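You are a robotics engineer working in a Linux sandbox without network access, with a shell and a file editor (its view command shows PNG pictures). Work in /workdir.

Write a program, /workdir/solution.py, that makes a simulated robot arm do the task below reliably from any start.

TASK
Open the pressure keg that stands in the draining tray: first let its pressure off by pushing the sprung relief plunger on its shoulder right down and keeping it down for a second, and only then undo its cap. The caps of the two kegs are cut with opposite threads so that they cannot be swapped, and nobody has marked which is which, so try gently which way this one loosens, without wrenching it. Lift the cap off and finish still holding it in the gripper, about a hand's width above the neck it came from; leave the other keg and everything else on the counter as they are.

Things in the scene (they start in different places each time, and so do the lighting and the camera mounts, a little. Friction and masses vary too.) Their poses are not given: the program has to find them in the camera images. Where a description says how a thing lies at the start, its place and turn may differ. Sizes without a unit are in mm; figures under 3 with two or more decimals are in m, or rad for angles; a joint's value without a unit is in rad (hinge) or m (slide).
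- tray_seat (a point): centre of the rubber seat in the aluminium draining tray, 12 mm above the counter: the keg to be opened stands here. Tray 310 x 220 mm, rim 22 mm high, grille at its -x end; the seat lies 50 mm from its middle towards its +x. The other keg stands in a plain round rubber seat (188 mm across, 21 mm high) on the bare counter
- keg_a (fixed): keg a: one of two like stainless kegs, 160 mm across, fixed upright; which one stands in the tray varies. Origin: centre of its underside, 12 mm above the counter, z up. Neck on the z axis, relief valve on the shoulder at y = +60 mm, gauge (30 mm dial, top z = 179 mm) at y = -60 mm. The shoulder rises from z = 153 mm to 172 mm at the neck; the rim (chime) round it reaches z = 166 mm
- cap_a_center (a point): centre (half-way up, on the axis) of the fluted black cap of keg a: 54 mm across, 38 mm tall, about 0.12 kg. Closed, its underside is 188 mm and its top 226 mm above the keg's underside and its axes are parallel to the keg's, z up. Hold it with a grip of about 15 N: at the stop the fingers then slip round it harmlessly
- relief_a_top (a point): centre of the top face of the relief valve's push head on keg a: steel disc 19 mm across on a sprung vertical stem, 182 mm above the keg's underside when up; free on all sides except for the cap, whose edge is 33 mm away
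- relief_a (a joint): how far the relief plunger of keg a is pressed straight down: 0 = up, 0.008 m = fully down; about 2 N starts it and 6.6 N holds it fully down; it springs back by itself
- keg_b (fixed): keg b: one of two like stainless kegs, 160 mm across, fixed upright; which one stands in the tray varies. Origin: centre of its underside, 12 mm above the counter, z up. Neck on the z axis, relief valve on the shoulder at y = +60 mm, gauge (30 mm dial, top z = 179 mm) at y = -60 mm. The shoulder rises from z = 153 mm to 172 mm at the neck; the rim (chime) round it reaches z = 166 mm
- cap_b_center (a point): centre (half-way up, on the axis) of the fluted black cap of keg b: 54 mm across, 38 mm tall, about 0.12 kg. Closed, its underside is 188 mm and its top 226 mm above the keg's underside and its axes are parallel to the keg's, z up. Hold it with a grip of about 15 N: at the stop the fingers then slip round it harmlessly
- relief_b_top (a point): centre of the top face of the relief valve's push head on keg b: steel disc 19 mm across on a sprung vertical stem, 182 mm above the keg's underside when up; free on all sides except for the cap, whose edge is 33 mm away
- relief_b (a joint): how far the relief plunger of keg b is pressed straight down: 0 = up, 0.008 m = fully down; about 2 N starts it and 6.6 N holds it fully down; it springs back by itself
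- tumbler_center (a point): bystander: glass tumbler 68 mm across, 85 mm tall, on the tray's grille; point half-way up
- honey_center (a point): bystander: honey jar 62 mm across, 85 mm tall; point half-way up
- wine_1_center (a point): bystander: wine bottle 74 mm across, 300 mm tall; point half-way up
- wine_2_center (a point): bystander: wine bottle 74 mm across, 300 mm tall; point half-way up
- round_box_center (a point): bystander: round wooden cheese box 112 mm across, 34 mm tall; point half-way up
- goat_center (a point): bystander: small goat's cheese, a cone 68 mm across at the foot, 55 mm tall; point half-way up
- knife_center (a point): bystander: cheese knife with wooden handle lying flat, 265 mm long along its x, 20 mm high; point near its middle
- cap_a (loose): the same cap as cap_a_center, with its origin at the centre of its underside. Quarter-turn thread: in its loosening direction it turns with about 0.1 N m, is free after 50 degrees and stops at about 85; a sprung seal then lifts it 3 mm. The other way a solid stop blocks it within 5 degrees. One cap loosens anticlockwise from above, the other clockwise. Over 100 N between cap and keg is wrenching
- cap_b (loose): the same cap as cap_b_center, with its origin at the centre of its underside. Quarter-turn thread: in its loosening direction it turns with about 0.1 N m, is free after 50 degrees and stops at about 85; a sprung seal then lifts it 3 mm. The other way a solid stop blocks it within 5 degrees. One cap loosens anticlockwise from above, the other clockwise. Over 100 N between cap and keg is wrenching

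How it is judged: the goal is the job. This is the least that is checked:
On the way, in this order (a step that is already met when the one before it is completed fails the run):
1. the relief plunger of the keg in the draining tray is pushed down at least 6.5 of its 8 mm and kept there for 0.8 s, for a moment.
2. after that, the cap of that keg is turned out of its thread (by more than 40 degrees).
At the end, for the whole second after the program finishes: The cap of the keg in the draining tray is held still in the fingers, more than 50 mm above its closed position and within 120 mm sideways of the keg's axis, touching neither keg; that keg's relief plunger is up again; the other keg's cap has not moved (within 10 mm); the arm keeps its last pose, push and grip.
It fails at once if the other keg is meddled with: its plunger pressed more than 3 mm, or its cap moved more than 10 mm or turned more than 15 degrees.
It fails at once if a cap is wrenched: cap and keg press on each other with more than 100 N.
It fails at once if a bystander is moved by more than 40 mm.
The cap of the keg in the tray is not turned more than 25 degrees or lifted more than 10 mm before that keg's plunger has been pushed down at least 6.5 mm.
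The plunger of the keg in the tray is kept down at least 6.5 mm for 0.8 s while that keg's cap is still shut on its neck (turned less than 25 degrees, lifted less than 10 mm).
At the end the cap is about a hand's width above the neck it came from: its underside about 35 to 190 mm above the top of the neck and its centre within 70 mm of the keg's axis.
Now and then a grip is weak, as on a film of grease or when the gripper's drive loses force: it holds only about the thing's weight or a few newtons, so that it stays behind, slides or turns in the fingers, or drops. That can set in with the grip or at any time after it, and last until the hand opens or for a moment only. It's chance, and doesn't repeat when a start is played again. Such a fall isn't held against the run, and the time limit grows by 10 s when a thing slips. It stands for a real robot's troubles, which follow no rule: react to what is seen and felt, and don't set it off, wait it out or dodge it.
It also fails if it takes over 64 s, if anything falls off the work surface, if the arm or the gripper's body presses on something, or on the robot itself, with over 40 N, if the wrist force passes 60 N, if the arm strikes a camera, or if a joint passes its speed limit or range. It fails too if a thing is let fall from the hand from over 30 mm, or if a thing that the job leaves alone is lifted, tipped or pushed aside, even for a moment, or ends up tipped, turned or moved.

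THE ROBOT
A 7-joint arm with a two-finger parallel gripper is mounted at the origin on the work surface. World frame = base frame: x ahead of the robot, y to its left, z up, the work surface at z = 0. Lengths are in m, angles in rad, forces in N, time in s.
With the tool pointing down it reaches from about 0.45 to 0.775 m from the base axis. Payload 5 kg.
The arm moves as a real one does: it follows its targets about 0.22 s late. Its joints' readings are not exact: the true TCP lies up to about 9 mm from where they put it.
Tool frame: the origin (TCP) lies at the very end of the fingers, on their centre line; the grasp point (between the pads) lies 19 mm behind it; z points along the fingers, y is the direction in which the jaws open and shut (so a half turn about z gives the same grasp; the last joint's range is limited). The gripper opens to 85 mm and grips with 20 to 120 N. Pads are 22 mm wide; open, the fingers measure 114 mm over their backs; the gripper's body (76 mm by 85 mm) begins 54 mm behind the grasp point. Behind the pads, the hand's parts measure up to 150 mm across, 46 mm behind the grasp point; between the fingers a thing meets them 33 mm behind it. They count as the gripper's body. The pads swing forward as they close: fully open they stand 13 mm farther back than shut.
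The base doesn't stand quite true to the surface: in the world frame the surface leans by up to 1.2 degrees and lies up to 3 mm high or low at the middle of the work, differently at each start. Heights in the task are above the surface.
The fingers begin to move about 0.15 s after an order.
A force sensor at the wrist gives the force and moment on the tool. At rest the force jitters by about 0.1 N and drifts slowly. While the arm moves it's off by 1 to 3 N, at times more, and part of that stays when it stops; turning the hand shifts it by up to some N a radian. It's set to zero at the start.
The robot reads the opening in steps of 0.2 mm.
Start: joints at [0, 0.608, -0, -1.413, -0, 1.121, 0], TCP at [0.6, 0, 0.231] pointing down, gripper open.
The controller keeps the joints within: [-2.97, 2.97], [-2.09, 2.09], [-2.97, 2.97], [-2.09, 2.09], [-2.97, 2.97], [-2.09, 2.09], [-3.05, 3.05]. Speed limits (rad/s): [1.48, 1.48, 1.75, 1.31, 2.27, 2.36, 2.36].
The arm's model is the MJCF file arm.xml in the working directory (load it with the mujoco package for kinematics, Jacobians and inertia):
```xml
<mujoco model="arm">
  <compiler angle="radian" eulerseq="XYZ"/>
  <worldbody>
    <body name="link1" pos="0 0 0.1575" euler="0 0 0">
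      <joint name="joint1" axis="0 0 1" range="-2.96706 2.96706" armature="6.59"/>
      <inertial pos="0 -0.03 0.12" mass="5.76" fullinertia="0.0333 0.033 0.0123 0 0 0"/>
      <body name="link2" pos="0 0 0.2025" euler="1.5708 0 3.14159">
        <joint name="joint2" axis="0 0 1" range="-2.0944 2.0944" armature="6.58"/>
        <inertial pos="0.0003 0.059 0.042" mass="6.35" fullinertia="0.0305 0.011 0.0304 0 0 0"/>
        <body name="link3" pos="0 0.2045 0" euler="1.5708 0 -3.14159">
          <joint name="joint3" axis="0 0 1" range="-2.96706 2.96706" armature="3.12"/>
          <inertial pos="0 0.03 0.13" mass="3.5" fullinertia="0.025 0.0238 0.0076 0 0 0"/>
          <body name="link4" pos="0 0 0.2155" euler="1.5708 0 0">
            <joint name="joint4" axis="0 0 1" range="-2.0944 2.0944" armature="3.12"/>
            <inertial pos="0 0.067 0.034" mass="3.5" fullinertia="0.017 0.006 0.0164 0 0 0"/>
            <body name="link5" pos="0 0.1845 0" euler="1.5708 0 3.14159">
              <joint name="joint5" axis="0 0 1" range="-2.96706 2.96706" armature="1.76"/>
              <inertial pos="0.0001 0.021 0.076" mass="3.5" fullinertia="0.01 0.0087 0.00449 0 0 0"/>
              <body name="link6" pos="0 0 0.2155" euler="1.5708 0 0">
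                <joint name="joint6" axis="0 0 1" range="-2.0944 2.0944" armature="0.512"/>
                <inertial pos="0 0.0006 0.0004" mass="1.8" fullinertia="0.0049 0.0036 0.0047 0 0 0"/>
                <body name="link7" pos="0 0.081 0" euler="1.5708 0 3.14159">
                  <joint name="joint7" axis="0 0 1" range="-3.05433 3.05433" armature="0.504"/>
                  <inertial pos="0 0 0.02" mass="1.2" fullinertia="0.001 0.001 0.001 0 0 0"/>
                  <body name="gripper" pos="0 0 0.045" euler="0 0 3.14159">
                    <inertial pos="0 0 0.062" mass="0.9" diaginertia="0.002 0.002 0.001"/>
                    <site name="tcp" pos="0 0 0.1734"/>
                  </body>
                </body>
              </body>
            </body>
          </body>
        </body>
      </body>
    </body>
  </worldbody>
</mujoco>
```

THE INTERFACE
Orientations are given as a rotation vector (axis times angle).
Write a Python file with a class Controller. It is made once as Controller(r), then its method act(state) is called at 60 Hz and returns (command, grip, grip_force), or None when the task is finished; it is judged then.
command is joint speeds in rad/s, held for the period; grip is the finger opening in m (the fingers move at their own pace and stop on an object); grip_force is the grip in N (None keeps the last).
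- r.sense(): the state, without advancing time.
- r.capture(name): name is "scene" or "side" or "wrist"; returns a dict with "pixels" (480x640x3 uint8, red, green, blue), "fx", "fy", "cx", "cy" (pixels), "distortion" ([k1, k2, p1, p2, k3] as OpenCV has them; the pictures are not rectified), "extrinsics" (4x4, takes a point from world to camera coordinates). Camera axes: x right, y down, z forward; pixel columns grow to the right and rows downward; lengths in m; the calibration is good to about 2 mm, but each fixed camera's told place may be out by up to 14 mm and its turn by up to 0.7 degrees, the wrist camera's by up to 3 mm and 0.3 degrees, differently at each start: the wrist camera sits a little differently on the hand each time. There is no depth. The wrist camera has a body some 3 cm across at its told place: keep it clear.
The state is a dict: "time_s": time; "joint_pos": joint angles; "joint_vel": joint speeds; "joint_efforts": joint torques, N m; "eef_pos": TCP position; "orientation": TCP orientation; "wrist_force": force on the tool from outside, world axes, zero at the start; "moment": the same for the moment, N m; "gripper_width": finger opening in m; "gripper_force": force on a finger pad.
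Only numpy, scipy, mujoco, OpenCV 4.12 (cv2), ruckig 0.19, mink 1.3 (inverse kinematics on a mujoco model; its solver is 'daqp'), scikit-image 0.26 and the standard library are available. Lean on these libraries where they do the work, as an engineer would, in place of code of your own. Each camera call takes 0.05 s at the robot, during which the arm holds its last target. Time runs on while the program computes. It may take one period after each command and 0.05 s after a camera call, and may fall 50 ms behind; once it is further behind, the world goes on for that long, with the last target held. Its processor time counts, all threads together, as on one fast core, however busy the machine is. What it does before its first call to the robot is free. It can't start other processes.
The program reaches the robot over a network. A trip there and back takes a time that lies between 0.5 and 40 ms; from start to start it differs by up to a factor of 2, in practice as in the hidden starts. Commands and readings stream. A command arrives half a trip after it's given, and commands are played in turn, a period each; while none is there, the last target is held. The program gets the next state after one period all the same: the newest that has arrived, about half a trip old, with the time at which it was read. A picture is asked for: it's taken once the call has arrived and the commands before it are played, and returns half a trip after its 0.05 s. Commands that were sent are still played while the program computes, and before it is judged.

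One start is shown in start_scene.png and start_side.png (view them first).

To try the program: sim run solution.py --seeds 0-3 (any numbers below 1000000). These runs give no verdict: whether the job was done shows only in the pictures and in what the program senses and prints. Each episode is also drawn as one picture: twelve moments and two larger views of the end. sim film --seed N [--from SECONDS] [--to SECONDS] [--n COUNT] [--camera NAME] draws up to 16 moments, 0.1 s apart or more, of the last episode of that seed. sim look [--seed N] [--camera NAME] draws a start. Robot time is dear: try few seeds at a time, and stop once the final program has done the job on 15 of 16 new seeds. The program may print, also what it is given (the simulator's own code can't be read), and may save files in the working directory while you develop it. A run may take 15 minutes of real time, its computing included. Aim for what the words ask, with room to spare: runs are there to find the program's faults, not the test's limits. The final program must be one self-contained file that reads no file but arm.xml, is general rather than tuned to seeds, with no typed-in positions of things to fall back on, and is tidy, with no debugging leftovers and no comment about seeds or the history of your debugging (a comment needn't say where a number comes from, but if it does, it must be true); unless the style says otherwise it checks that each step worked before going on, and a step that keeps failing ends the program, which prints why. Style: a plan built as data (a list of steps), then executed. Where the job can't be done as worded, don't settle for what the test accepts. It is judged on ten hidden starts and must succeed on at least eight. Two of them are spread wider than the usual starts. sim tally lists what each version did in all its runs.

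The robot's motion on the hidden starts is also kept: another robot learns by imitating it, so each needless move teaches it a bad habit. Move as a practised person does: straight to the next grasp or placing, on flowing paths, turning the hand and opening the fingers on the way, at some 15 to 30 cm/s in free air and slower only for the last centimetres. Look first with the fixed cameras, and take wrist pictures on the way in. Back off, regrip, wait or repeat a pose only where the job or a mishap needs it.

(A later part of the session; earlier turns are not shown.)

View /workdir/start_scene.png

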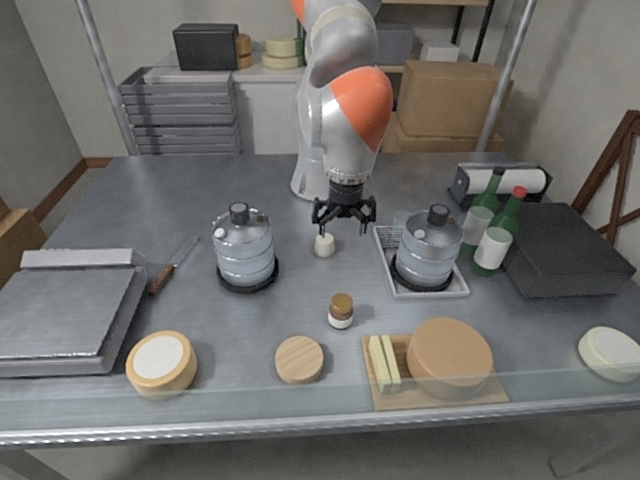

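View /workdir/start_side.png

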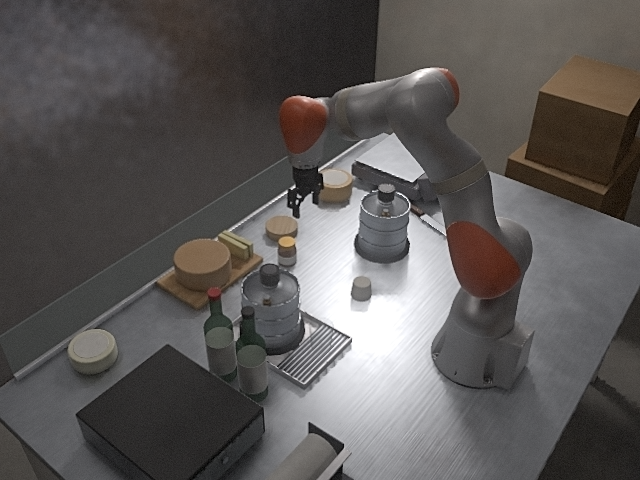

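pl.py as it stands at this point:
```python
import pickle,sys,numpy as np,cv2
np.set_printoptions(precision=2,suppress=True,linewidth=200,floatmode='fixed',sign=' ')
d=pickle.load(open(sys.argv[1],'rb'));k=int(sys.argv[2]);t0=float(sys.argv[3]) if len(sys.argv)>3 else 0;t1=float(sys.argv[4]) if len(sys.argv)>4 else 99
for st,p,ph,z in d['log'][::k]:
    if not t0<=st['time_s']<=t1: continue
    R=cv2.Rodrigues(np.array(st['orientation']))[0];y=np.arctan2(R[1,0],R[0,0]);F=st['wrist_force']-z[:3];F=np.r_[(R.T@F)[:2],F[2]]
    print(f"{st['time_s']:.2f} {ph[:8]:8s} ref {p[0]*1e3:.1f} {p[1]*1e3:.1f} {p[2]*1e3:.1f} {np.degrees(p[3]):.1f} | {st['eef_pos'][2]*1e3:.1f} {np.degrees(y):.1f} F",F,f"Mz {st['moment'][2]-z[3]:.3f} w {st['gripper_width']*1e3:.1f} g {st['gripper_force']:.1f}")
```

```bash
cd /workdir; echo 4; python pl.py data/run4.pkl 5 6.9 17.2| cut -c1-125; echo 8;  python pl.py data/run8.pkl 4 9.3 13.6| cut -c1-125
```

```bash
cd /workdir; echo 11; python pl.py data/run11.pkl 3 1.4 3.8| cut -c1-125;python pl.py data/run11.pkl 6 9.2 12.6| cut -c1-125; echo 6;  python pl.py data/run6.pkl 3 7.6 9.0| cut -c1-125;  echo 10;  python pl.py data/run10.pkl 4 7.6 9.0| cut -c1-125
```

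```text
4
6.97 grip the ref 575.7 226.8 209.6 -60.0 | 209.7 -60.0 F [-1.02  2.51  5.45] Mz -0.002 w 54.0 g 20.2
7.06 try whic ref 575.6 226.8 209.7 -60.0 | 209.7 -60.0 F [-0.50  2.34  0.82] Mz -0.002 w 54.0 g 21.5
7.14 try whic ref 575.6 226.8 209.7 -59.5 | 209.6 -60.0 F [-0.75  1.42  1.74] Mz -0.016 w 54.0 g 21.6
7.22 try whic ref 575.6 226.8 209.7 -58.3 | 209.6 -59.9 F [-0.69  1.40  1.23] Mz -0.050 w 54.0 g 21.5
7.31 try whic ref 575.6 226.8 209.7 -57.1 | 209.6 -59.5 F [-0.28  0.02  0.25] Mz -0.046 w 54.2 g 18.0
7.39 try whic ref 575.6 226.8 209.7 -56.5 | 209.6 -58.7 F [-0.34  0.46 -0.19] Mz -0.037 w 54.2 g 16.7
7.47 try whic ref 575.6 226.8 209.7 -56.2 | 209.6 -57.9 F [-0.72  0.20 -0.01] Mz -0.039 w 54.2 g 16.7
7.56 try whic ref 575.6 226.8 209.7 -56.0 | 209.6 -57.2 F [-0.46  0.10 -0.11] Mz -0.040 w 54.2 g 16.6
7.64 try whic ref 575.6 226.8 209.7 -55.7 | 209.6 -56.7 F [-0.80  0.00 -0.15] Mz -0.046 w 54.2 g 16.6
7.72 try whic ref 575.6 226.8 209.7 -55.4 | 209.6 -56.3 F [-0.31  0.08 -0.20] Mz -0.047 w 54.2 g 16.6
7.81 try whic ref 575.6 226.8 209.6 -55.2 | 209.6 -56.0 F [-0.10 -0.07 -0.60] Mz -0.046 w 54.2 g 16.6
7.89 try whic ref 575.6 226.8 209.6 -54.9 | 209.6 -55.7 F [-0.29 -0.35 -0.39] Mz -0.045 w 54.2 g 16.6
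7.97 try whic ref 575.6 226.8 209.6 -54.6 | 209.6 -55.4 F [-0.37  0.08 -0.41] Mz -0.060 w 54.2 g 16.6
8.06 try whic ref 575.6 226.8 209.6 -54.4 | 209.6 -55.1 F [ 0.09  0.07  0.04] Mz -0.052 w 54.2 g 16.6
8.14 try whic ref 575.6 226.8 209.6 -54.1 | 209.6 -54.8 F [ 0.17  0.38  0.28] Mz -0.050 w 54.2 g 16.6
8.22 try whic ref 575.6 226.8 209.6 -53.8 | 209.6 -54.6 F [-0.04  0.08  0.26] Mz -0.049 w 54.2 g 16.6
8.31 try whic ref 575.6 226.8 209.6 -53.6 | 209.6 -54.3 F [-0.01 -0.00  0.31] Mz -0.052 w 54.2 g 16.7
8.39 try whic ref 575.6 226.8 209.6 -53.3 | 209.6 -54.0 F [-0.44  0.34  0.03] Mz -0.033 w 54.2 g 16.7
8.47 try whic ref 575.6 226.8 209.6 -53.0 | 209.7 -53.8 F [-0.27  0.29  0.14] Mz -0.039 w 54.2 g 16.6
8.56 undo the ref 575.6 226.8 209.6 -52.6 | 209.6 -53.5 F [-0.18  0.50 -0.00] Mz -0.044 w 54.2 g 16.6
8.64 undo the ref 575.6 226.8 209.6 -50.6 | 209.6 -53.2 F [ 0.32  0.32 -0.06] Mz -0.038 w 54.2 g 16.6
8.72 undo the ref 575.6 226.8 209.6 -46.8 | 209.6 -52.6 F [-0.18  0.14  0.21] Mz -0.028 w 54.2 g 16.5
8.81 undo the ref 575.6 226.8 209.6 -42.5 | 209.6 -51.0 F [ 0.02  0.20  0.31] Mz -0.024 w 54.2 g 15.4
8.89 undo the ref 575.6 226.8 209.7 -38.2 | 209.6 -48.2 F [-0.28 -0.12  0.36] Mz -0.000 w 54.2 g 11.6
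8.97 let go   ref 575.6 226.8 209.6 -34.0 | 209.6 -44.7 F [ 0.68 -0.27 -0.05] Mz 0.025 w 54.0 g 10.6
9.06 let go   ref 575.6 226.8 209.6 -30.9 | 209.6 -40.9 F [-0.24  0.71  1.09] Mz -0.090 w 53.8 g 16.4
9.14 let go   ref 575.6 226.8 209.6 -30.2 | 209.6 -37.0 F [ 0.93  0.54  1.43] Mz 0.012 w 59.7 g 0.0
9.22 let go   ref 575.6 226.8 209.6 -31.9 | 209.6 -33.9 F [ 0.92  0.29  0.28] Mz 0.004 w 71.4 g 0.0
9.31 grip the ref 575.6 226.8 209.6 -35.9 | 209.6 -32.4 F [-0.04  0.09  0.25] Mz 0.012 w 82.5 g 0.0
9.39 grip the ref 575.6 226.8 209.6 -42.1 | 209.7 -32.8 F [ 0.09  0.01  0.25] Mz 0.010 w 84.9 g 0.0
9.47 grip the ref 575.6 226.8 209.6 -48.8 | 209.6 -35.3 F [ 0.41 -0.81  0.82] Mz 0.002 w 84.9 g 0.0
9.56 grip the ref 575.7 226.8 209.6 -54.1 | 209.6 -39.7 F [ 0.68  0.37  1.06] Mz 0.004 w 84.9 g 0.0
9.64 grip the ref 575.7 226.8 209.6 -57.1 | 209.6 -45.0 F [ 0.33 -0.57  1.10] Mz -0.003 w 84.9 g 0.0
9.72 grip the ref 575.7 226.8 209.5 -57.9 | 209.6 -49.9 F [-0.31 -0.10  1.08] Mz 0.003 w 84.9 g 0.0
9.81 grip the ref 575.7 226.8 209.5 -57.9 | 209.6 -53.5 F [ 0.77  0.09  0.34] Mz -0.009 w 84.9 g 0.0
9.89 grip the ref 575.7 226.8 209.5 -57.9 | 209.6 -55.7 F [ 0.10  1.06  0.70] Mz -0.004 w 84.9 g 0.0
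9.97 grip the ref 575.7 226.8 209.5 -57.9 | 209.5 -56.8 F [ 0.20  0.40  0.56] Mz -0.007 w 79.4 g 0.0
10.06 grip the ref 575.7 226.8 209.5 -57.9 | 209.5 -57.4 F [-0.13  0.28 -0.06] Mz 0.000 w 68.2 g 0.0
10.14 grip the ref 575.7 226.8 209.5 -57.9 | 209.5 -57.6 F [-0.07 -0.47 -0.06] Mz 0.014 w 56.1 g 0.0
10.22 grip the ref 575.7 226.8 209.6 -57.9 | 209.7 -57.8 F [-0.32  1.27  4.07] Mz 0.012 w 54.0 g 21.3
10.31 tug at t ref 575.7 226.8 209.7 -57.9 | 209.7 -57.8 F [-0.17  1.21  3.79] Mz 0.017 w 54.0 g 21.2
10.39 tug at t ref 575.7 226.8 209.9 -57.9 | 209.7 -57.9 F [-0.16  0.89  2.95] Mz 0.027 w 54.0 g 21.2
10.47 tug at t ref 575.7 226.8 210.2 -57.9 | 209.7 -57.9 F [-0.08  0.33  0.70] Mz 0.032 w 54.0 g 21.0
10.56 tug at t ref 575.7 226.8 210.4 -57.9 | 209.8 -57.9 F [ 0.34 -1.00 -3.12] Mz 0.040 w 54.0 g 21.7
10.64 tug at t ref 575.7 226.8 210.7 -57.9 | 209.9 -57.9 F [ 0.44 -2.19 -7.38] Mz 0.032 w 53.8 g 22.5
10.72 tug at t ref 575.7 226.8 210.6 -57.9 | 209.9 -57.9 F [  0.68  -3.39 -12.12] Mz 0.039 w 53.8 g 23.4
10.81 tug at t ref 575.7 226.8 209.7 -57.9 | 210.0 -57.9 F [  0.94  -4.56 -15.61] Mz 0.035 w 53.8 g 24.1
10.89 tug at t ref 575.7 226.8 209.6 -57.9 | 209.9 -57.9 F [  0.68  -3.56 -10.16] Mz 0.031 w 53.8 g 24.4
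10.97 tug at t ref 575.7 226.8 209.6 -57.9 | 209.8 -57.9 F [ 0.31 -1.90 -3.71] Mz 0.022 w 53.8 g 24.8
11.06 try whic ref 575.7 226.8 209.6 -57.8 | 209.8 -57.9 F [-0.02 -0.74  0.07] Mz 0.037 w 53.8 g 25.1
11.14 try whic ref 575.7 226.8 209.6 -56.9 | 209.7 -57.9 F [ 0.06 -0.07  1.87] Mz 0.025 w 53.8 g 25.3
11.22 try whic ref 575.7 226.8 209.6 -55.7 | 209.7 -57.7 F [-0.31  0.53  2.94] Mz -0.051 w 53.8 g 25.5
11.31 try whic ref 575.7 226.8 209.6 -54.6 | 209.7 -57.1 F [-0.04  0.08  0.71] Mz -0.115 w 53.8 g 26.0
11.39 try whic ref 575.7 226.8 209.6 -54.3 | 209.6 -56.3 F [-0.44  0.05  0.20] Mz -0.104 w 53.8 g 27.1
11.47 try whic ref 575.7 226.8 209.6 -54.0 | 209.6 -55.4 F [-0.02 -0.75  0.09] Mz -0.102 w 53.8 g 28.0
11.56 try whic ref 575.7 226.8 209.6 -53.7 | 209.6 -54.8 F [-0.15 -0.02  0.18] Mz -0.101 w 53.8 g 28.4
11.64 try whic ref 575.7 226.8 209.6 -53.5 | 209.6 -54.4 F [ 0.28 -0.29 -0.09] Mz -0.091 w 53.8 g 28.7
11.72 try whic ref 575.7 226.8 209.6 -53.2 | 209.6 -54.0 F [-0.04 -0.29  0.16] Mz -0.083 w 53.8 g 28.8
11.81 try whic ref 575.7 226.8 209.6 -52.9 | 209.6 -53.7 F [ 0.16 -0.21  0.51] Mz -0.078 w 53.8 g 28.9
11.89 try whic ref 575.7 226.8 209.6 -52.7 | 209.6 -53.4 F [-0.02  0.34  0.51] Mz -0.070 w 53.8 g 29.0
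11.97 try whic ref 575.7 226.8 209.6 -52.4 | 209.6 -53.1 F [ 0.40 -0.28  0.22] Mz -0.069 w 53.8 g 29.0
12.06 try whic ref 575.7 226.8 209.6 -52.1 | 209.6 -52.9 F [ 0.00  0.33  0.14] Mz -0.057 w 53.8 g 29.0
12.14 try whic ref 575.7 226.8 209.6 -51.9 | 209.6 -52.6 F [ 0.31  0.26  0.16] Mz -0.051 w 53.8 g 28.9
12.22 try whic ref 575.7 226.8 209.6 -51.6 | 209.6 -52.3 F [ 0.07  0.28 -0.08] Mz -0.063 w 53.8 g 28.8
12.31 try whic ref 575.7 226.8 209.6 -51.3 | 209.6 -52.1 F [ 0.09  0.44  0.06] Mz -0.049 w 53.8 g 28.7
12.39 try whic ref 575.7 226.8 209.6 -51.1 | 209.6 -51.8 F [ 0.16  0.39  0.39] Mz -0.047 w 53.8 g 28.6
12.47 undo the ref 575.7 226.8 209.6 -50.8 | 209.6 -51.5 F [ 0.09  0.37  0.29] Mz -0.041 w 53.8 g 28.4
12.56 undo the ref 575.7 226.8 209.6 -50.0 | 209.6 -51.3 F [ 0.06  0.39  0.01] Mz -0.041 w 53.8 g 28.3
12.64 undo the ref 575.7 226.8 209.6 -47.1 | 209.6 -50.9 F [-0.09  0.35  0.26] Mz -0.038 w 53.8 g 28.0
12.72 undo the ref 575.7 226.8 209.6 -42.9 | 209.6 -50.0 F [-0.43  0.27  0.12] Mz -0.020 w 53.8 g 27.0
12.81 undo the ref 575.7 226.7 209.6 -38.6 | 209.6 -47.9 F [ 0.55  0.21  0.24] Mz 0.010 w 53.8 g 23.6
12.89 undo the ref 575.7 226.7 209.6 -34.3 | 209.6 -44.8 F [ 0.35  0.54  0.30] Mz 0.018 w 53.8 g 21.0
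12.97 undo the ref 575.7 226.7 209.6 -30.0 | 209.6 -41.1 F [-0.10  0.45  0.80] Mz -0.107 w 53.6 g 21.3
13.06 undo the ref 575.7 226.7 209.6 -25.8 | 209.6 -37.1 F [-0.10  1.16  0.39] Mz -0.147 w 53.6 g 27.6
13.14 undo the ref 575.7 226.7 209.6 -21.5 | 209.6 -33.0 F [ 0.33  0.85 -0.43] Mz -0.131 w 53.8 g 34.1
13.22 undo the ref 575.7 226.7 209.6 -17.2 | 209.6 -28.7 F [ 0.08  0.79 -0.52] Mz -0.059 w 53.8 g 34.6
13.31 undo the ref 575.7 226.7 209.6 -12.9 | 209.6 -24.5 F [-0.49  0.76  0.79] Mz 0.016 w 53.6 g 28.3
13.39 undo the ref 575.6 226.7 209.6 -8.6 | 209.6 -20.2 F [-0.88  0.34  0.07] Mz -0.014 w 53.6 g 21.3
13.47 undo the ref 575.6 226.7 209.6 -4.3 | 209.6 -15.9 F [ 0.46  1.17  0.49] Mz -0.137 w 53.6 g 25.0
13.56 undo the ref 575.6 226.7 209.6 0.0 | 209.6 -11.6 F [ 0.20  1.15 -0.11] Mz -0.133 w 53.8 g 33.0
13.64 undo the ref 575.6 226.7 209.6 4.3 | 209.6 -7.3 F [-0.62  0.85 -0.08] Mz -0.072 w 53.8 g 35.2
13.72 undo the ref 575.6 226.7 209.6 8.6 | 209.6 -3.0 F [-0.01  1.78  0.43] Mz 0.008 w 53.6 g 30.3
13.81 let go   ref 575.6 226.7 209.6 12.9 | 209.6 1.3 F [ 0.39  2.16 -0.25] Mz 0.026 w 53.6 g 21.8
13.89 let go   ref 575.6 226.7 209.6 15.9 | 209.6 5.6 F [ 0.81  1.23 -0.30] Mz -0.131 w 53.6 g 23.1
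13.97 let go   ref 575.6 226.7 209.6 16.6 | 209.6 9.7 F [ 0.06 -0.78  1.08] Mz 0.002 w 59.5 g 0.0
14.06 let go   ref 575.6 226.7 209.6 14.9 | 209.6 12.8 F [ 0.60 -0.38 -0.37] Mz 0.006 w 71.3 g 0.0
14.14 grip the ref 575.6 226.7 209.6 10.9 | 209.6 14.4 F [ 0.75 -0.06 -0.05] Mz 0.011 w 82.3 g 0.0
14.22 grip the ref 575.6 226.7 209.6 4.4 | 209.6 14.0 F [ 0.21  0.44 -0.01] Mz 0.013 w 84.9 g 0.0
14.31 grip the ref 575.6 226.7 209.6 -3.5 | 209.6 11.5 F [ 0.09 -0.06 -0.94] Mz 0.017 w 84.9 g 0.0
14.39 grip the ref 575.7 226.7 209.6 -11.6 | 209.6 6.8 F [ 0.79  0.76  0.19] Mz 0.009 w 84.9 g 0.0
14.47 grip the ref 575.7 226.7 209.6 -19.7 | 209.6 0.5 F [ 0.09  2.06  2.14] Mz 0.003 w 84.9 g 0.0
14.56 grip the ref 575.7 226.7 209.6 -27.9 | 209.6 -6.7 F [ 0.79  1.08  0.88] Mz 0.005 w 84.9 g 0.0
14.64 grip the ref 575.7 226.7 209.6 -36.0 | 209.6 -14.4 F [ 0.25 -0.03  0.08] Mz 0.006 w 84.9 g 0.0
14.72 grip the ref 575.7 226.7 209.6 -44.0 | 209.6 -22.3 F [-0.32 -0.43 -1.12] Mz 0.005 w 84.9 g 0.0
14.81 grip the ref 575.7 226.7 209.6 -50.9 | 209.6 -30.3 F [ 0.55  1.47  0.29] Mz 0.000 w 84.9 g 0.0
14.89 grip the ref 575.7 226.7 209.5 -55.4 | 209.6 -38.2 F [ 0.72 -0.78 -2.24] Mz -0.006 w 84.9 g 0.0
14.97 grip the ref 575.7 226.8 209.5 -57.5 | 209.6 -45.1 F [-0.36 -0.49 -0.29] Mz 0.002 w 84.9 g 0.0
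15.06 grip the ref 575.7 226.8 209.5 -57.9 | 209.6 -50.5 F [-0.04  0.02 -0.45] Mz -0.001 w 84.9 g 0.0
15.14 grip the ref 575.7 226.8 209.5 -57.9 | 209.5 -54.0 F [-0.26 -0.77 -1.35] Mz -0.005 w 84.9 g 0.0
15.22 grip the ref 575.7 226.8 209.5 -57.9 | 209.5 -56.0 F [ 0.32 -0.24 -0.14] Mz -0.011 w 84.9 g 0.0
15.31 grip the ref 575.7 226.8 209.5 -57.9 | 209.5 -57.0 F [ 0.29 -0.65 -0.27] Mz 0.005 w 77.3 g 0.0
15.39 grip the ref 575.7 226.8 209.5 -57.9 | 209.5 -57.5 F [ 0.07  0.01  0.28] Mz -0.002 w 65.7 g 0.0
15.47 grip the ref 575.7 226.8 209.5 -57.9 | 209.5 -57.7 F [-0.68  3.02 10.62] Mz -0.007 w 54.0 g 22.3
15.56 grip the ref 575.7 226.8 209.6 -57.9 | 209.7 -57.8 F [-0.34  1.69  4.13] Mz 0.022 w 54.0 g 21.3
15.64 tug at t ref 575.7 226.8 209.7 -57.9 | 209.7 -57.8 F [-0.45  1.23  3.95] Mz 0.018 w 54.0 g 21.3
15.72 tug at t ref 575.7 226.8 210.0 -57.9 | 209.7 -57.9 F [-0.20  1.04  2.92] Mz 0.026 w 54.0 g 21.2
15.81 tug at t ref 575.7 226.8 210.2 -57.9 | 209.8 -57.9 F [-0.26  0.12 -0.08] Mz 0.039 w 54.0 g 21.1
15.89 tug at t ref 575.7 226.8 210.5 -57.9 | 209.8 -57.9 F [ 0.20 -1.06 -4.06] Mz 0.038 w 54.0 g 21.9
15.97 tug at t ref 575.7 226.8 210.7 -57.9 | 209.9 -57.9 F [ 0.24 -2.39 -8.44] Mz 0.034 w 53.8 g 22.7
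16.06 tug at t ref 575.7 226.8 210.5 -57.9 | 209.9 -57.9 F [  0.59  -3.67 -13.12] Mz 0.038 w 53.8 g 23.7
16.14 tug at t ref 575.7 226.8 209.6 -57.9 | 210.0 -57.9 F [  0.66  -4.46 -15.41] Mz 0.037 w 53.8 g 24.1
16.23 tug at t ref 575.7 226.8 209.6 -57.9 | 209.9 -57.9 F [ 0.29 -3.30 -8.84] Mz 0.039 w 53.8 g 24.5
16.31 tug at t ref 575.7 226.8 209.6 -57.9 | 209.8 -57.9 F [ 0.15 -1.41 -2.99] Mz 0.032 w 53.8 g 25.0
16.39 try whic ref 575.7 226.8 209.6 -57.7 | 209.8 -57.9 F [-0.07 -0.36  0.36] Mz 0.029 w 53.8 g 25.2
16.48 try whic ref 575.7 226.8 209.6 -56.7 | 209.8 -57.9 F [-0.24  0.47  2.24] Mz 0.017 w 53.8 g 25.4
16.56 try whic ref 575.7 226.8 209.6 -55.5 | 209.7 -57.6 F [-0.08  0.89  2.85] Mz -0.085 w 53.8 g 25.6
16.64 try whic ref 575.7 226.8 209.6 -54.5 | 209.7 -57.0 F [-0.03  0.49  3.19] Mz -0.404 w 53.8 g 25.8
16.73 undo the ref 575.7 226.8 209.6 -54.3 | 209.7 -56.1 F [-1.43  0.67  3.05] Mz -1.005 w 53.8 g 26.2
16.81 undo the ref 575.7 226.8 209.6 -55.4 | 209.7 -55.4 F [-2.25  0.61  3.78] Mz -1.453 w 53.8 g 26.5
16.89 undo the ref 575.6 226.8 209.6 -58.7 | 209.7 -55.1 F [-0.92  0.35  3.05] Mz -1.272 w 53.8 g 26.7
16.98 undo the ref 575.6 226.8 209.6 -62.9 | 209.7 -55.8 F [ 0.04  0.25  2.67] Mz -0.434 w 53.8 g 26.2
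17.06 undo the ref 575.6 226.8 209.7 -67.2 | 209.7 -57.9 F [-0.09 -0.39  2.64] Mz 0.033 w 53.8 g 25.9
17.14 undo the ref 575.6 226.8 209.7 -71.5 | 209.7 -61.0 F [-0.20  0.01  2.11] Mz 0.036 w 53.8 g 25.9
8
9.30 undo the ref 449.9 252.9 207.1 -44.3 | 207.2 -53.2 F [ 0.33 -1.20  0.66] Mz -0.052 w 53.6 g 21.2
9.37 undo the ref 449.9 252.9 207.1 -40.8 | 207.2 -50.9 F [ 0.63 -1.19  1.01] Mz -0.055 w 53.6 g 21.2
9.43 undo the ref 449.9 252.9 207.1 -37.4 | 207.2 -48.1 F [ 0.51 -0.54 -0.63] Mz -0.045 w 53.6 g 21.2
9.50 undo the ref 449.9 252.9 207.1 -34.0 | 207.2 -45.1 F [-1.21 -0.82  0.59] Mz -0.050 w 53.6 g 21.3
9.57 undo the ref 449.9 252.9 207.1 -30.5 | 207.2 -41.9 F [ 0.25 -0.34  1.21] Mz -0.053 w 53.6 g 21.3
9.63 undo the ref 449.9 252.9 207.1 -27.1 | 207.2 -38.6 F [ 0.66  0.08  1.07] Mz -0.051 w 53.6 g 21.3
9.70 undo the ref 449.9 252.9 207.1 -23.7 | 207.2 -35.2 F [ 0.40  0.75  0.75] Mz -0.054 w 53.6 g 21.3
9.77 undo the ref 449.9 252.9 207.1 -20.2 | 207.2 -31.8 F [ 1.16 -0.72  1.52] Mz -0.057 w 53.6 g 21.3
9.83 undo the ref 449.9 252.9 207.2 -16.8 | 207.2 -28.4 F [ 1.66 -0.35  0.72] Mz -0.055 w 53.6 g 21.3
9.90 undo the ref 449.9 252.9 207.2 -13.3 | 207.2 -24.9 F [ 1.42  0.39  0.99] Mz -0.060 w 53.6 g 21.3
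9.97 undo the ref 450.0 252.9 207.2 -9.9 | 207.2 -21.5 F [ 1.19  0.61  1.30] Mz -0.058 w 53.6 g 21.3
10.03 undo the ref 450.0 252.9 207.2 -6.5 | 207.2 -18.1 F [ 0.97  0.44  0.85] Mz -0.049 w 53.6 g 21.3
10.10 undo the ref 450.0 252.9 207.2 -3.0 | 207.2 -14.6 F [ 0.81  0.88  1.61] Mz -0.043 w 53.6 g 21.4
10.17 undo the ref 450.0 252.9 207.2 0.4 | 207.2 -11.2 F [ 0.25  1.20  2.32] Mz -0.047 w 53.6 g 21.5
10.23 undo the ref 450.0 252.8 207.2 3.8 | 207.2 -7.8 F [ 1.34  1.59  2.31] Mz -0.043 w 53.6 g 21.6
10.30 let go   ref 450.0 252.8 207.2 7.3 | 207.2 -4.3 F [ 0.72 -0.06  5.51] Mz -0.038 w 53.6 g 22.3
10.37 let go   ref 450.0 252.8 207.2 10.2 | 207.3 -0.9 F [ 1.44  0.40  4.00] Mz -0.031 w 53.6 g 22.2
10.43 let go   ref 450.0 252.8 207.2 11.7 | 207.3 2.5 F [ 0.83  0.22  4.26] Mz -0.036 w 53.6 g 22.2
10.50 let go   ref 450.0 252.8 207.2 11.7 | 207.2 5.6 F [-0.36  0.07 -0.78] Mz -0.000 w 61.9 g 0.0
10.57 let go   ref 450.0 252.8 207.2 10.2 | 207.2 8.0 F [-0.13  0.05  0.03] Mz -0.013 w 71.3 g 0.0
10.63 grip the ref 450.0 252.8 207.2 7.1 | 207.2 9.5 F [ 0.48  0.42  0.33] Mz -0.005 w 80.2 g 0.0
10.70 grip the ref 449.9 252.8 207.2 2.5 | 207.2 9.6 F [ 0.38  0.39  0.19] Mz -0.010 w 84.9 g 0.0
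10.77 grip the ref 449.9 252.8 207.2 -3.4 | 207.2 8.5 F [ 0.37  0.99 -0.63] Mz 0.006 w 84.9 g 0.0
10.83 grip the ref 449.9 252.8 207.1 -9.9 | 207.2 5.9 F [-0.42  0.63  0.11] Mz -0.004 w 84.9 g 0.0
10.90 grip the ref 449.9 252.8 207.1 -16.4 | 207.2 2.0 F [-0.38  0.69 -0.77] Mz -0.002 w 84.9 g 0.0
10.97 grip the ref 449.8 252.8 207.1 -22.9 | 207.2 -3.0 F [-1.36  0.16 -0.47] Mz -0.002 w 84.9 g 0.0
11.03 grip the ref 449.8 252.8 207.1 -29.4 | 207.1 -8.6 F [ 0.32 -0.25 -1.31] Mz -0.001 w 84.9 g 0.0
11.10 grip the ref 449.8 252.8 207.1 -35.9 | 207.1 -14.6 F [ 0.11  0.21 -0.68] Mz -0.009 w 84.9 g 0.0
11.17 grip the ref 449.8 252.8 207.1 -42.4 | 207.1 -20.8 F [ 0.61 -0.10 -0.24] Mz -0.022 w 84.9 g 0.0
11.23 grip the ref 449.7 252.8 207.0 -48.8 | 207.1 -27.1 F [-0.35  0.59  0.57] Mz -0.007 w 84.9 g 0.0
11.30 grip the ref 449.7 252.8 207.0 -54.4 | 207.1 -33.5 F [ 0.20 -0.78  1.21] Mz -0.011 w 84.9 g 0.0
11.37 grip the ref 449.7 252.8 207.0 -58.7 | 207.1 -39.9 F [ 1.34  0.87 -0.40] Mz -0.009 w 84.9 g 0.0
11.43 grip the ref 449.7 252.8 207.0 -61.3 | 207.1 -45.9 F [-0.65 -0.16  0.20] Mz -0.014 w 84.9 g 0.0
11.50 grip the ref 449.6 252.7 207.0 -62.5 | 207.0 -51.1 F [ 1.03 -0.84 -0.08] Mz -0.011 w 84.9 g 0.0
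11.57 grip the ref 449.6 252.7 207.0 -62.7 | 207.0 -55.3 F [ 0.21 -0.58  0.65] Mz -0.014 w 84.9 g 0.0
11.63 grip the ref 449.6 252.7 207.0 -62.7 | 207.0 -58.3 F [ 0.04 -0.62 -0.62] Mz -0.017 w 84.9 g 0.0
11.70 grip the ref 449.6 252.7 207.0 -62.7 | 207.0 -60.1 F [ 0.28  0.10  0.09] Mz -0.006 w 84.9 g 0.0
11.77 grip the ref 449.6 252.7 207.0 -62.7 | 207.0 -61.2 F [-0.06 -0.25  0.25] Mz -0.001 w 83.6 g 0.0
11.83 grip the ref 449.6 252.7 207.0 -62.7 | 207.0 -61.9 F [ 0.21  0.04  0.02] Mz 0.003 w 75.1 g 0.0
11.90 grip the ref 449.6 252.7 207.0 -62.7 | 207.0 -62.2 F [-0.08  0.13  0.04] Mz -0.003 w 65.7 g 0.0
11.97 grip the ref 449.6 252.7 207.0 -62.7 | 207.0 -62.4 F [-0.00 -0.30 -0.17] Mz -0.003 w 56.1 g 0.0
12.03 grip the ref 449.6 252.7 207.0 -62.7 | 207.0 -62.5 F [-0.01  1.25  3.30] Mz 0.014 w 53.6 g 27.3
12.10 tug at t ref 449.6 252.7 207.0 -62.7 | 207.0 -62.6 F [-0.08  1.47  3.38] Mz 0.025 w 53.6 g 27.3
12.17 tug at t ref 449.6 252.7 207.2 -62.7 | 207.0 -62.6 F [-0.05  1.51  3.35] Mz 0.020 w 53.6 g 27.3
12.23 tug at t ref 449.6 252.7 207.4 -62.7 | 207.1 -62.6 F [ 0.00  1.46  3.15] Mz 0.027 w 53.6 g 27.3
12.30 tug at t ref 449.6 252.7 207.6 -62.7 | 207.1 -62.6 F [-0.15  1.76  3.17] Mz 0.023 w 53.6 g 27.3
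12.37 tug at t ref 449.6 252.7 207.8 -62.7 | 207.2 -62.7 F [-0.07 -0.02 -1.44] Mz 0.007 w 53.6 g 26.9
12.43 tug at t ref 449.6 252.7 208.0 -62.7 | 207.3 -62.7 F [ 0.06 -0.03 -1.53] Mz -0.002 w 53.6 g 26.9
12.50 tug at t ref 449.6 252.7 208.2 -62.7 | 207.5 -62.7 F [ 0.05 -0.23 -1.42] Mz 0.000 w 53.6 g 26.9
12.57 tug at t ref 449.6 252.7 208.4 -62.7 | 207.7 -62.7 F [-0.00 -0.11 -1.67] Mz 0.000 w 53.6 g 26.9
12.63 tug at t ref 449.6 252.7 208.6 -62.7 | 207.9 -62.7 F [-0.19 -0.03 -1.66] Mz -0.003 w 53.6 g 26.9
12.70 tug at t ref 449.6 252.7 208.8 -62.7 | 208.1 -62.7 F [-0.03 -0.24 -1.58] Mz 0.002 w 53.6 g 26.9
12.77 tug at t ref 449.6 252.7 209.0 -62.7 | 208.3 -62.7 F [-0.11 -0.16 -1.45] Mz -0.008 w 53.6 g 26.9
12.83 tug at t ref 449.6 252.7 209.2 -62.7 | 208.5 -62.7 F [-0.05 -0.25 -1.47] Mz -0.005 w 53.6 g 26.9
12.90 tug at t ref 449.6 252.7 209.4 -62.7 | 208.7 -62.7 F [ 0.03 -0.37 -1.73] Mz 0.003 w 53.6 g 26.9
12.97 tug at t ref 449.6 252.7 209.6 -62.7 | 208.9 -62.7 F [ 0.08 -0.27 -1.71] Mz -0.009 w 53.6 g 26.9
13.03 tug at t ref 449.6 252.7 209.8 -62.7 | 209.1 -62.7 F [-0.07 -0.32 -1.88] Mz -0.004 w 53.6 g 26.9
13.10 tug at t ref 449.6 252.7 210.0 -62.7 | 209.3 -62.7 F [-0.12 -0.29 -1.77] Mz -0.009 w 53.6 g 26.9
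13.17 tug at t ref 449.6 252.7 210.2 -62.7 | 209.5 -62.7 F [-0.07 -0.28 -1.82] Mz -0.001 w 53.6 g 26.9
13.23 tug at t ref 449.6 252.7 210.4 -62.7 | 209.7 -62.7 F [-0.05 -0.14 -1.98] Mz -0.002 w 53.6 g 26.9
13.30 tug at t ref 449.6 252.7 210.6 -62.7 | 209.9 -62.7 F [-0.22 -0.51 -1.53] Mz -0.005 w 53.6 g 26.9
13.37 lift the ref 449.6 252.7 210.8 -62.7 | 210.1 -62.7 F [-0.22 -0.04 -1.53] Mz -0.000 w 53.6 g 26.9
13.43 lift the ref 449.6 252.7 212.0 -62.7 | 210.3 -62.7 F [-0.05 -0.17 -1.62] Mz -0.006 w 53.6 g 26.9
13.50 lift the ref 449.6 252.7 215.4 -62.7 | 210.5 -62.7 F [ 0.11 -0.18 -1.92] Mz -0.004 w 53.6 g 26.9
13.57 lift the ref 449.6 252.7 219.9 -62.7 | 211.3 -62.7 F [ 0.25  0.05 -2.19] Mz -0.002 w 53.6 g 26.9
```

```text
11
1.40 come ove ref 461.0 160.1 295.0 -70.1 | 294.6 -52.6 F [ 2.18  0.86 -2.05] Mz 0.000 w 0.0 g 0.0
1.45 come ove ref 458.4 162.8 294.4 -71.5 | 294.7 -56.9 F [ 2.48  0.61 -1.03] Mz -0.011 w 0.0 g 0.0
1.50 come ove ref 457.3 163.9 292.6 -72.1 | 294.7 -60.8 F [ 0.15 -1.11 -0.40] Mz -0.008 w 0.0 g 0.0
1.55 come ove ref 457.1 164.1 289.0 -72.3 | 294.7 -64.0 F [-2.82  0.87  0.02] Mz -0.001 w 0.0 g 0.0
1.60 come ove ref 457.1 164.1 283.8 -72.3 | 294.2 -66.6 F [-2.69  1.96  0.83] Mz -0.012 w 0.0 g 0.0
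1.65 press th ref 457.1 164.1 277.8 -72.3 | 293.1 -68.5 F [-1.96  0.84  0.69] Mz -0.008 w 0.0 g 0.0
1.75 press th ref 456.8 164.4 271.2 -72.3 | 288.0 -70.6 F [-1.22  0.03  0.61] Mz -0.004 w 0.0 g 0.0
1.80 press th ref 456.2 165.2 263.4 -72.3 | 285.0 -71.2 F [-0.03  0.40  1.18] Mz -0.008 w 0.0 g 0.0
1.85 press th ref 455.7 166.1 253.8 -72.3 | 281.4 -71.6 F [ 0.63  0.18  1.29] Mz 0.001 w 0.0 g 0.0
1.90 press th ref 455.1 167.0 243.3 -72.3 | 276.7 -71.8 F [ 0.17  0.15  0.80] Mz -0.002 w 0.0 g 0.0
1.95 press th ref 454.5 167.9 232.5 -72.3 | 270.7 -72.0 F [-0.30  0.17  0.81] Mz -0.012 w 0.0 g 0.0
2.00 press th ref 453.9 168.8 222.1 -72.3 | 263.4 -72.1 F [ 0.28 -0.10  0.97] Mz -0.009 w 0.0 g 0.0
2.05 press th ref 453.4 169.7 213.0 -72.3 | 255.0 -72.1 F [-0.19  0.24  0.48] Mz -0.010 w 0.0 g 0.0
2.10 press th ref 452.8 170.6 205.7 -72.3 | 245.8 -72.2 F [ 0.10  0.04  1.84] Mz -0.001 w 0.0 g 0.0
2.15 press th ref 452.2 171.5 200.4 -72.3 | 236.5 -72.2 F [ 0.45 -0.80 -1.09] Mz 0.002 w 0.0 g 0.0
2.20 press th ref 451.6 172.4 197.1 -72.3 | 227.5 -72.2 F [ 0.29 -0.12 -2.00] Mz -0.003 w 0.0 g 0.0
2.25 press th ref 451.1 173.1 195.4 -72.3 | 219.4 -72.2 F [ 0.18  0.74 -0.64] Mz -0.007 w 0.0 g 0.0
2.30 press th ref 450.9 173.3 194.4 -72.3 | 212.5 -72.2 F [ 1.05  0.18 -0.66] Mz -0.004 w 0.0 g 0.0
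2.35 press th ref 450.9 173.3 193.6 -72.3 | 207.0 -72.2 F [ 0.54 -0.57 -1.53] Mz 0.006 w 0.0 g 0.0
2.40 press th ref 450.9 173.3 192.8 -72.3 | 202.9 -72.2 F [ 0.78  0.16 -0.59] Mz -0.003 w 0.0 g 0.0
2.45 press th ref 450.9 173.3 192.0 -72.3 | 199.8 -72.2 F [ 0.19  0.09 -0.13] Mz -0.003 w 0.0 g 0.0
2.50 press th ref 450.9 173.3 191.2 -72.3 | 197.5 -72.3 F [ 0.16  0.44  0.25] Mz -0.011 w 0.0 g 0.0
2.55 press th ref 450.9 173.3 190.4 -72.3 | 195.7 -72.2 F [-0.11  0.11  0.25] Mz 0.006 w 0.0 g 0.0
2.60 press th ref 450.9 173.3 189.6 -72.3 | 194.3 -72.3 F [-0.35  0.30  0.30] Mz -0.011 w 0.0 g 0.0
2.65 press th ref 450.9 173.3 188.8 -72.3 | 193.1 -72.3 F [ 1.58 -0.37  2.26] Mz -0.007 w 0.0 g 1.1
2.70 press th ref 450.9 173.3 188.0 -72.3 | 192.1 -72.3 F [ 0.53 -0.21  0.66] Mz -0.001 w 0.0 g 1.4
2.75 press th ref 450.9 173.3 187.2 -72.3 | 191.2 -72.3 F [ 0.84 -0.05  0.88] Mz 0.004 w 0.0 g 1.7
2.80 press th ref 450.9 173.3 186.4 -72.3 | 190.3 -72.3 F [ 2.08 -0.70  1.69] Mz 0.006 w 0.0 g 1.9
2.85 press th ref 450.9 173.3 185.6 -72.3 | 189.4 -72.3 F [ 1.63 -0.22  2.27] Mz 0.001 w 0.0 g 2.2
2.90 press th ref 450.9 173.3 184.8 -72.3 | 188.6 -72.3 F [ 1.58 -0.30  2.83] Mz 0.003 w 0.0 g 2.4
2.95 press th ref 450.9 173.3 184.2 -72.3 | 187.8 -72.3 F [ 1.93 -0.23  3.33] Mz -0.009 w 0.0 g 2.6
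3.00 press th ref 450.9 173.3 184.1 -72.3 | 187.0 -72.3 F [ 1.55 -0.38  3.50] Mz 0.003 w 0.0 g 2.9
3.05 press th ref 450.9 173.3 184.1 -72.3 | 186.3 -72.3 F [ 1.94 -0.37  3.91] Mz 0.002 w 0.0 g 3.1
3.10 come ove ref 450.9 173.3 184.1 -72.3 | 185.7 -72.3 F [  2.46   1.43  16.39] Mz -0.007 w 0.0 g 9.5
3.15 come ove ref 450.9 173.3 184.4 -72.3 | 185.5 -72.3 F [  2.16   4.43  26.90] Mz -0.014 w 0.0 g 14.7
3.20 come ove ref 450.9 173.3 185.7 -72.3 | 185.4 -72.3 F [  2.35   6.12  32.78] Mz -0.013 w 0.0 g 17.6
3.25 come ove ref 450.9 173.3 188.7 -72.3 | 185.4 -72.3 F [  2.41   6.75  33.85] Mz -0.007 w 0.0 g 18.2
3.30 come ove ref 450.9 173.3 193.7 -72.3 | 185.6 -72.3 F [  2.39   5.41  24.30] Mz -0.011 w 0.0 g 13.6
3.35 come ove ref 450.9 173.3 200.7 -72.3 | 186.1 -72.3 F [ 1.66  0.99  2.27] Mz -0.002 w 0.0 g 3.1
3.40 come ove ref 450.9 173.3 209.7 -72.3 | 187.8 -72.3 F [ 1.36 -0.55  1.02] Mz 0.006 w 0.0 g 2.5
3.45 come ove ref 450.9 173.3 220.5 -72.3 | 190.9 -72.3 F [ 1.72 -0.97 -0.05] Mz 0.006 w 0.0 g 1.5
3.50 come ove ref 450.9 173.3 232.5 -72.3 | 195.6 -72.3 F [-1.01  0.45 -2.91] Mz 0.003 w 0.0 g 0.0
3.55 come ove ref 450.9 173.3 245.0 -72.3 | 201.9 -72.3 F [-1.65  1.23 -2.23] Mz 0.004 w 0.0 g 0.0
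3.71 press th ref 451.0 173.3 257.1 -72.2 | 228.3 -72.3 F [-2.64  0.45 -0.11] Mz 0.002 w 0.0 g 0.0
3.76 press th ref 451.0 173.3 268.1 -72.2 | 234.2 -72.2 F [-2.25  0.16 -2.77] Mz 0.000 w 0.0 g 0.0
9.21 grip the ref 460.9 110.6 202.0 -71.0 | 202.1 -71.0 F [-1.29  2.91  7.72] Mz 0.001 w 53.8 g 21.9
9.31 grip the ref 460.9 110.7 202.1 -71.0 | 202.1 -71.0 F [-0.73  2.52  1.99] Mz -0.025 w 53.6 g 23.0
9.41 try whic ref 460.9 110.7 202.1 -70.7 | 202.0 -71.0 F [-1.22  1.91  1.26] Mz -0.014 w 53.6 g 22.8
9.51 try whic ref 460.9 110.7 202.1 -69.3 | 202.0 -70.9 F [-0.91  1.12 -0.20] Mz -0.057 w 53.6 g 22.7
9.61 try whic ref 460.9 110.7 202.1 -67.9 | 202.1 -70.3 F [-0.51  1.35  0.13] Mz -0.090 w 53.6 g 22.9
9.71 try whic ref 460.9 110.7 202.1 -67.4 | 202.1 -69.3 F [-0.67  1.06 -0.28] Mz -0.105 w 53.6 g 23.5
9.81 try whic ref 460.9 110.7 202.1 -67.1 | 202.1 -68.4 F [-0.32  0.68  0.03] Mz -0.112 w 53.6 g 23.5
9.91 try whic ref 460.9 110.7 202.1 -66.7 | 202.1 -67.7 F [-0.81  0.77 -0.30] Mz -0.100 w 53.6 g 23.5
10.01 try whic ref 460.9 110.7 202.1 -66.4 | 202.1 -67.3 F [-1.00  0.21 -0.39] Mz -0.104 w 53.6 g 23.5
10.11 try whic ref 460.9 110.7 202.1 -66.1 | 202.1 -66.9 F [-1.20 -0.19 -0.32] Mz -0.089 w 53.6 g 23.5
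10.21 try whic ref 460.8 110.7 202.1 -65.8 | 202.1 -66.5 F [-0.66 -0.12 -0.64] Mz -0.097 w 53.6 g 23.5
10.31 try whic ref 460.8 110.7 202.1 -65.5 | 202.1 -66.2 F [-0.88 -0.32 -0.32] Mz -0.099 w 53.6 g 23.5
10.41 try whic ref 460.8 110.7 202.1 -65.1 | 202.1 -65.9 F [-1.17 -0.18 -0.36] Mz -0.091 w 53.6 g 23.5
10.51 try whic ref 460.8 110.7 202.1 -64.8 | 202.1 -65.5 F [-0.97 -0.61 -0.23] Mz -0.101 w 53.6 g 23.6
10.61 try whic ref 460.8 110.7 202.1 -64.5 | 202.1 -65.2 F [-0.87 -0.21 -0.17] Mz -0.115 w 53.6 g 23.6
10.71 try whic ref 460.8 110.7 202.1 -64.2 | 202.1 -64.9 F [-0.42 -0.07 -0.02] Mz -0.128 w 53.6 g 23.9
10.81 undo the ref 460.8 110.7 202.1 -63.8 | 202.1 -64.6 F [-0.26  0.06  0.02] Mz -0.136 w 53.6 g 24.2
10.91 undo the ref 460.8 110.7 202.1 -62.2 | 202.1 -64.3 F [-0.41 -0.10  0.08] Mz -0.134 w 53.6 g 24.5
11.01 undo the ref 460.8 110.7 202.1 -57.8 | 202.1 -63.6 F [-0.51 -0.03  0.00] Mz -0.134 w 53.6 g 25.4
11.11 undo the ref 460.8 110.7 202.1 -52.6 | 202.1 -61.5 F [-0.69  0.23 -0.01] Mz -0.152 w 53.6 g 29.4
11.21 undo the ref 460.8 110.8 202.1 -47.4 | 202.1 -57.9 F [ 0.10 -0.19  0.59] Mz -0.142 w 53.6 g 34.9
11.31 undo the ref 460.8 110.8 202.1 -42.3 | 202.1 -53.4 F [ 0.13 -0.38  0.17] Mz -0.059 w 53.6 g 35.5
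11.41 undo the ref 460.8 110.8 202.1 -37.1 | 202.1 -48.5 F [-0.77  0.13  0.20] Mz 0.008 w 53.6 g 27.7
11.51 undo the ref 460.8 110.8 202.1 -32.0 | 202.1 -43.5 F [-0.39 -0.57 -0.03] Mz -0.094 w 53.6 g 22.4
11.61 undo the ref 460.8 110.8 202.1 -26.8 | 202.1 -38.4 F [ 0.32 -0.27 -0.32] Mz -0.152 w 53.6 g 30.1
11.71 undo the ref 460.8 110.8 202.1 -21.7 | 202.1 -33.3 F [ 1.02 -0.38 -0.09] Mz -0.111 w 53.6 g 36.1
11.81 undo the ref 460.9 110.8 202.1 -16.5 | 202.1 -28.1 F [ 1.23  0.13  0.57] Mz -0.011 w 53.8 g 29.7
11.91 undo the ref 460.9 110.8 202.1 -11.3 | 202.1 -23.0 F [-0.74  0.97  0.48] Mz 0.006 w 53.8 g 19.4
12.01 undo the ref 460.8 110.8 202.1 -6.2 | 202.1 -17.8 F [ 0.10  0.19  0.66] Mz -0.147 w 53.8 g 24.0
12.11 let go   ref 460.8 110.8 202.1 -1.1 | 202.1 -12.7 F [ 0.23  0.85  1.27] Mz -0.130 w 53.8 g 32.9
12.21 let go   ref 460.8 110.8 202.1 2.8 | 202.1 -7.5 F [ 0.48  0.98 -0.10] Mz -0.033 w 53.8 g 32.5
12.31 let go   ref 460.8 110.8 202.1 3.4 | 202.1 -2.7 F [ 0.37  0.58 -0.23] Mz 0.003 w 61.9 g 0.0
12.41 grip the ref 460.8 110.8 202.1 0.5 | 202.1 0.6 F [ 0.36 -0.56  0.22] Mz 0.012 w 75.8 g 0.0
12.51 grip the ref 460.9 110.7 202.1 -5.8 | 202.1 1.3 F [ 0.01  0.10 -0.05] Mz 0.012 w 84.9 g 0.0
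6
7.61 grip the ref 594.8 290.0 211.1 -66.0 | 211.1 -70.5 F [ 0.55  0.62 -0.67] Mz 0.002 w 84.9 g 0.0
7.66 grip the ref 594.8 290.0 211.1 -66.0 | 211.1 -69.0 F [-0.18 -0.29 -0.27] Mz 0.005 w 84.9 g 0.0
7.71 grip the ref 594.8 290.0 211.1 -66.0 | 211.1 -68.0 F [-0.37 -0.02 -0.01] Mz -0.005 w 84.9 g 0.0
7.76 grip the ref 594.8 290.0 211.1 -66.0 | 211.1 -67.3 F [ 0.50 -0.27 -0.55] Mz 0.010 w 83.6 g 0.0
7.81 grip the ref 594.8 290.0 211.1 -66.0 | 211.1 -66.8 F [-0.03  0.05 -0.35] Mz 0.008 w 77.3 g 0.0
7.86 grip the ref 594.8 290.0 211.1 -66.0 | 211.1 -66.5 F [-0.10 -0.07 -0.41] Mz -0.006 w 70.5 g 0.0
7.91 grip the ref 594.8 290.0 211.1 -66.0 | 211.1 -66.3 F [ 0.15  0.03 -0.03] Mz 0.001 w 63.5 g 0.0
7.96 grip the ref 594.8 290.0 211.1 -66.0 | 211.1 -66.2 F [ 0.37 -4.37  4.02] Mz -0.021 w 56.1 g 2.6
8.01 grip the ref 594.8 290.0 211.2 -66.0 | 211.5 -66.1 F [ 0.25 -1.31  4.77] Mz -0.012 w 54.0 g 20.4
8.06 grip the ref 594.8 290.0 211.2 -66.0 | 211.4 -66.1 F [ 0.19 -1.49  5.31] Mz -0.025 w 54.0 g 20.5
8.11 grip the ref 594.8 290.0 211.2 -66.0 | 211.5 -66.1 F [ 0.11 -1.38  5.33] Mz -0.036 w 54.0 g 20.5
8.16 grip the ref 594.8 290.0 211.3 -66.0 | 211.5 -66.0 F [ 0.02 -1.23  5.04] Mz -0.035 w 54.0 g 20.5
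8.21 grip the ref 594.9 290.0 211.3 -66.0 | 211.5 -66.0 F [ 0.12 -0.95  4.68] Mz -0.036 w 54.0 g 20.4
8.26 try whic ref 594.9 290.0 211.3 -65.9 | 211.5 -66.0 F [ 0.26 -1.21  4.16] Mz -0.038 w 54.0 g 20.4
8.31 try whic ref 594.9 290.0 211.3 -65.5 | 211.5 -66.0 F [ 0.30 -1.15  3.87] Mz -0.035 w 54.0 g 20.4
8.36 try whic ref 594.9 290.0 211.3 -64.8 | 211.5 -66.0 F [ 0.21 -1.13  3.62] Mz -0.044 w 54.0 g 20.4
8.41 try whic ref 594.9 290.0 211.3 -64.1 | 211.5 -65.9 F [ 0.04 -1.38  3.21] Mz -0.066 w 54.0 g 20.4
8.46 try whic ref 594.9 290.0 211.3 -63.3 | 211.5 -65.6 F [-0.04 -1.63  3.18] Mz -0.118 w 54.0 g 20.4
8.51 try whic ref 594.9 290.0 211.3 -62.8 | 211.5 -65.2 F [-0.68 -2.40  2.49] Mz -0.157 w 54.0 g 20.5
8.56 try whic ref 594.9 290.0 211.3 -62.5 | 211.5 -64.7 F [-1.48 -3.87  2.33] Mz -0.216 w 54.0 g 20.6
8.61 try whic ref 594.9 290.1 211.3 -62.4 | 211.5 -64.2 F [-2.20 -4.47  1.17] Mz -0.242 w 54.0 g 20.7
8.66 undo the ref 594.9 290.1 211.3 -62.2 | 211.5 -63.7 F [-2.86 -5.75  1.17] Mz -0.268 w 54.0 g 20.8
8.71 undo the ref 594.9 290.1 211.3 -62.4 | 211.5 -63.3 F [-3.39 -6.62  1.24] Mz -0.284 w 54.0 g 20.9
8.76 undo the ref 594.9 290.2 211.3 -63.2 | 211.5 -62.9 F [-3.83 -7.02  0.48] Mz -0.286 w 54.0 g 21.0
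8.81 undo the ref 595.0 290.2 211.3 -64.9 | 211.5 -62.7 F [-3.97 -7.12 -0.07] Mz -0.289 w 54.0 g 21.0
8.86 undo the ref 595.0 290.2 211.3 -67.2 | 211.5 -62.8 F [-3.81 -6.54  0.38] Mz -0.213 w 54.0 g 21.0
8.91 undo the ref 595.0 290.3 211.3 -69.8 | 211.5 -63.2 F [-3.46 -5.33  0.92] Mz -0.061 w 54.0 g 21.0
8.96 undo the ref 595.0 290.3 211.3 -72.4 | 211.5 -64.2 F [-3.06 -3.56  1.59] Mz 0.020 w 54.0 g 21.0
10
7.64 grip the ref 537.2 282.6 212.3 -64.3 | 212.3 -65.1 F [ 0.47  0.05  0.15] Mz -0.000 w 77.3 g 0.0
7.71 grip the ref 537.2 282.6 212.3 -64.3 | 212.3 -64.7 F [ 0.35  0.14  0.29] Mz 0.007 w 68.2 g 0.0
7.78 grip the ref 537.2 282.6 212.3 -64.3 | 212.3 -64.5 F [-0.07 -0.21  0.04] Mz 0.001 w 58.5 g 0.0
7.84 grip the ref 537.3 282.6 212.3 -64.3 | 212.6 -64.4 F [-0.16 -1.23  4.42] Mz -0.033 w 54.0 g 20.7
7.91 grip the ref 537.3 282.6 212.4 -64.3 | 212.6 -64.3 F [-0.19 -1.44  4.47] Mz -0.039 w 54.0 g 20.7
7.97 try whic ref 537.3 282.6 212.4 -64.1 | 212.6 -64.3 F [-0.14 -1.24  4.13] Mz -0.048 w 54.0 g 20.7
8.04 try whic ref 537.3 282.6 212.4 -63.3 | 212.6 -64.3 F [-0.18 -1.19  3.87] Mz -0.057 w 54.0 g 20.6
8.11 try whic ref 537.3 282.6 212.4 -62.3 | 212.6 -64.1 F [-0.44 -1.06  3.86] Mz -0.067 w 54.0 g 20.6
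8.18 try whic ref 537.3 282.6 212.4 -61.4 | 212.6 -63.8 F [-0.43 -1.21  3.73] Mz -0.083 w 54.0 g 20.6
8.24 try whic ref 537.3 282.6 212.4 -60.8 | 212.6 -63.2 F [-0.50 -0.93  4.03] Mz -0.078 w 54.0 g 20.6
8.31 try whic ref 537.3 282.6 212.4 -60.6 | 212.6 -62.5 F [ 0.09 -0.98  4.52] Mz -0.079 w 54.0 g 20.6
8.38 try whic ref 537.3 282.6 212.4 -60.4 | 212.6 -61.8 F [-0.17 -1.23  3.63] Mz -0.075 w 54.0 g 20.6
8.44 try whic ref 537.3 282.6 212.5 -60.2 | 212.6 -61.3 F [-0.40 -1.29  3.50] Mz -0.102 w 54.0 g 20.5
8.51 try whic ref 537.3 282.6 212.5 -60.0 | 212.6 -60.9 F [-0.47 -1.78  2.45] Mz -0.146 w 54.0 g 20.6
8.57 try whic ref 537.3 282.6 212.5 -59.8 | 212.6 -60.6 F [-1.09 -1.79  2.00] Mz -0.205 w 54.0 g 20.7
8.64 try whic ref 537.3 282.6 212.5 -59.5 | 212.6 -60.3 F [-2.00 -1.96  2.00] Mz -0.215 w 54.0 g 20.8
8.71 try whic ref 537.3 282.7 212.5 -59.3 | 212.6 -60.1 F [-2.08 -2.50  0.88] Mz -0.231 w 54.0 g 20.9
8.78 try whic ref 537.3 282.7 212.5 -59.1 | 212.6 -59.9 F [-2.16 -2.57  0.29] Mz -0.249 w 54.0 g 20.9
8.84 undo the ref 537.3 282.7 212.5 -58.9 | 212.6 -59.6 F [-3.16 -2.73  0.07] Mz -0.240 w 54.0 g 21.0
8.91 undo the ref 537.3 282.7 212.5 -59.3 | 212.6 -59.4 F [-3.47 -2.74 -0.13] Mz -0.260 w 54.0 g 21.1
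8.97 undo the ref 537.3 282.8 212.5 -61.0 | 212.6 -59.2 F [-3.51 -3.17 -0.06] Mz -0.251 w 54.0 g 21.1
```

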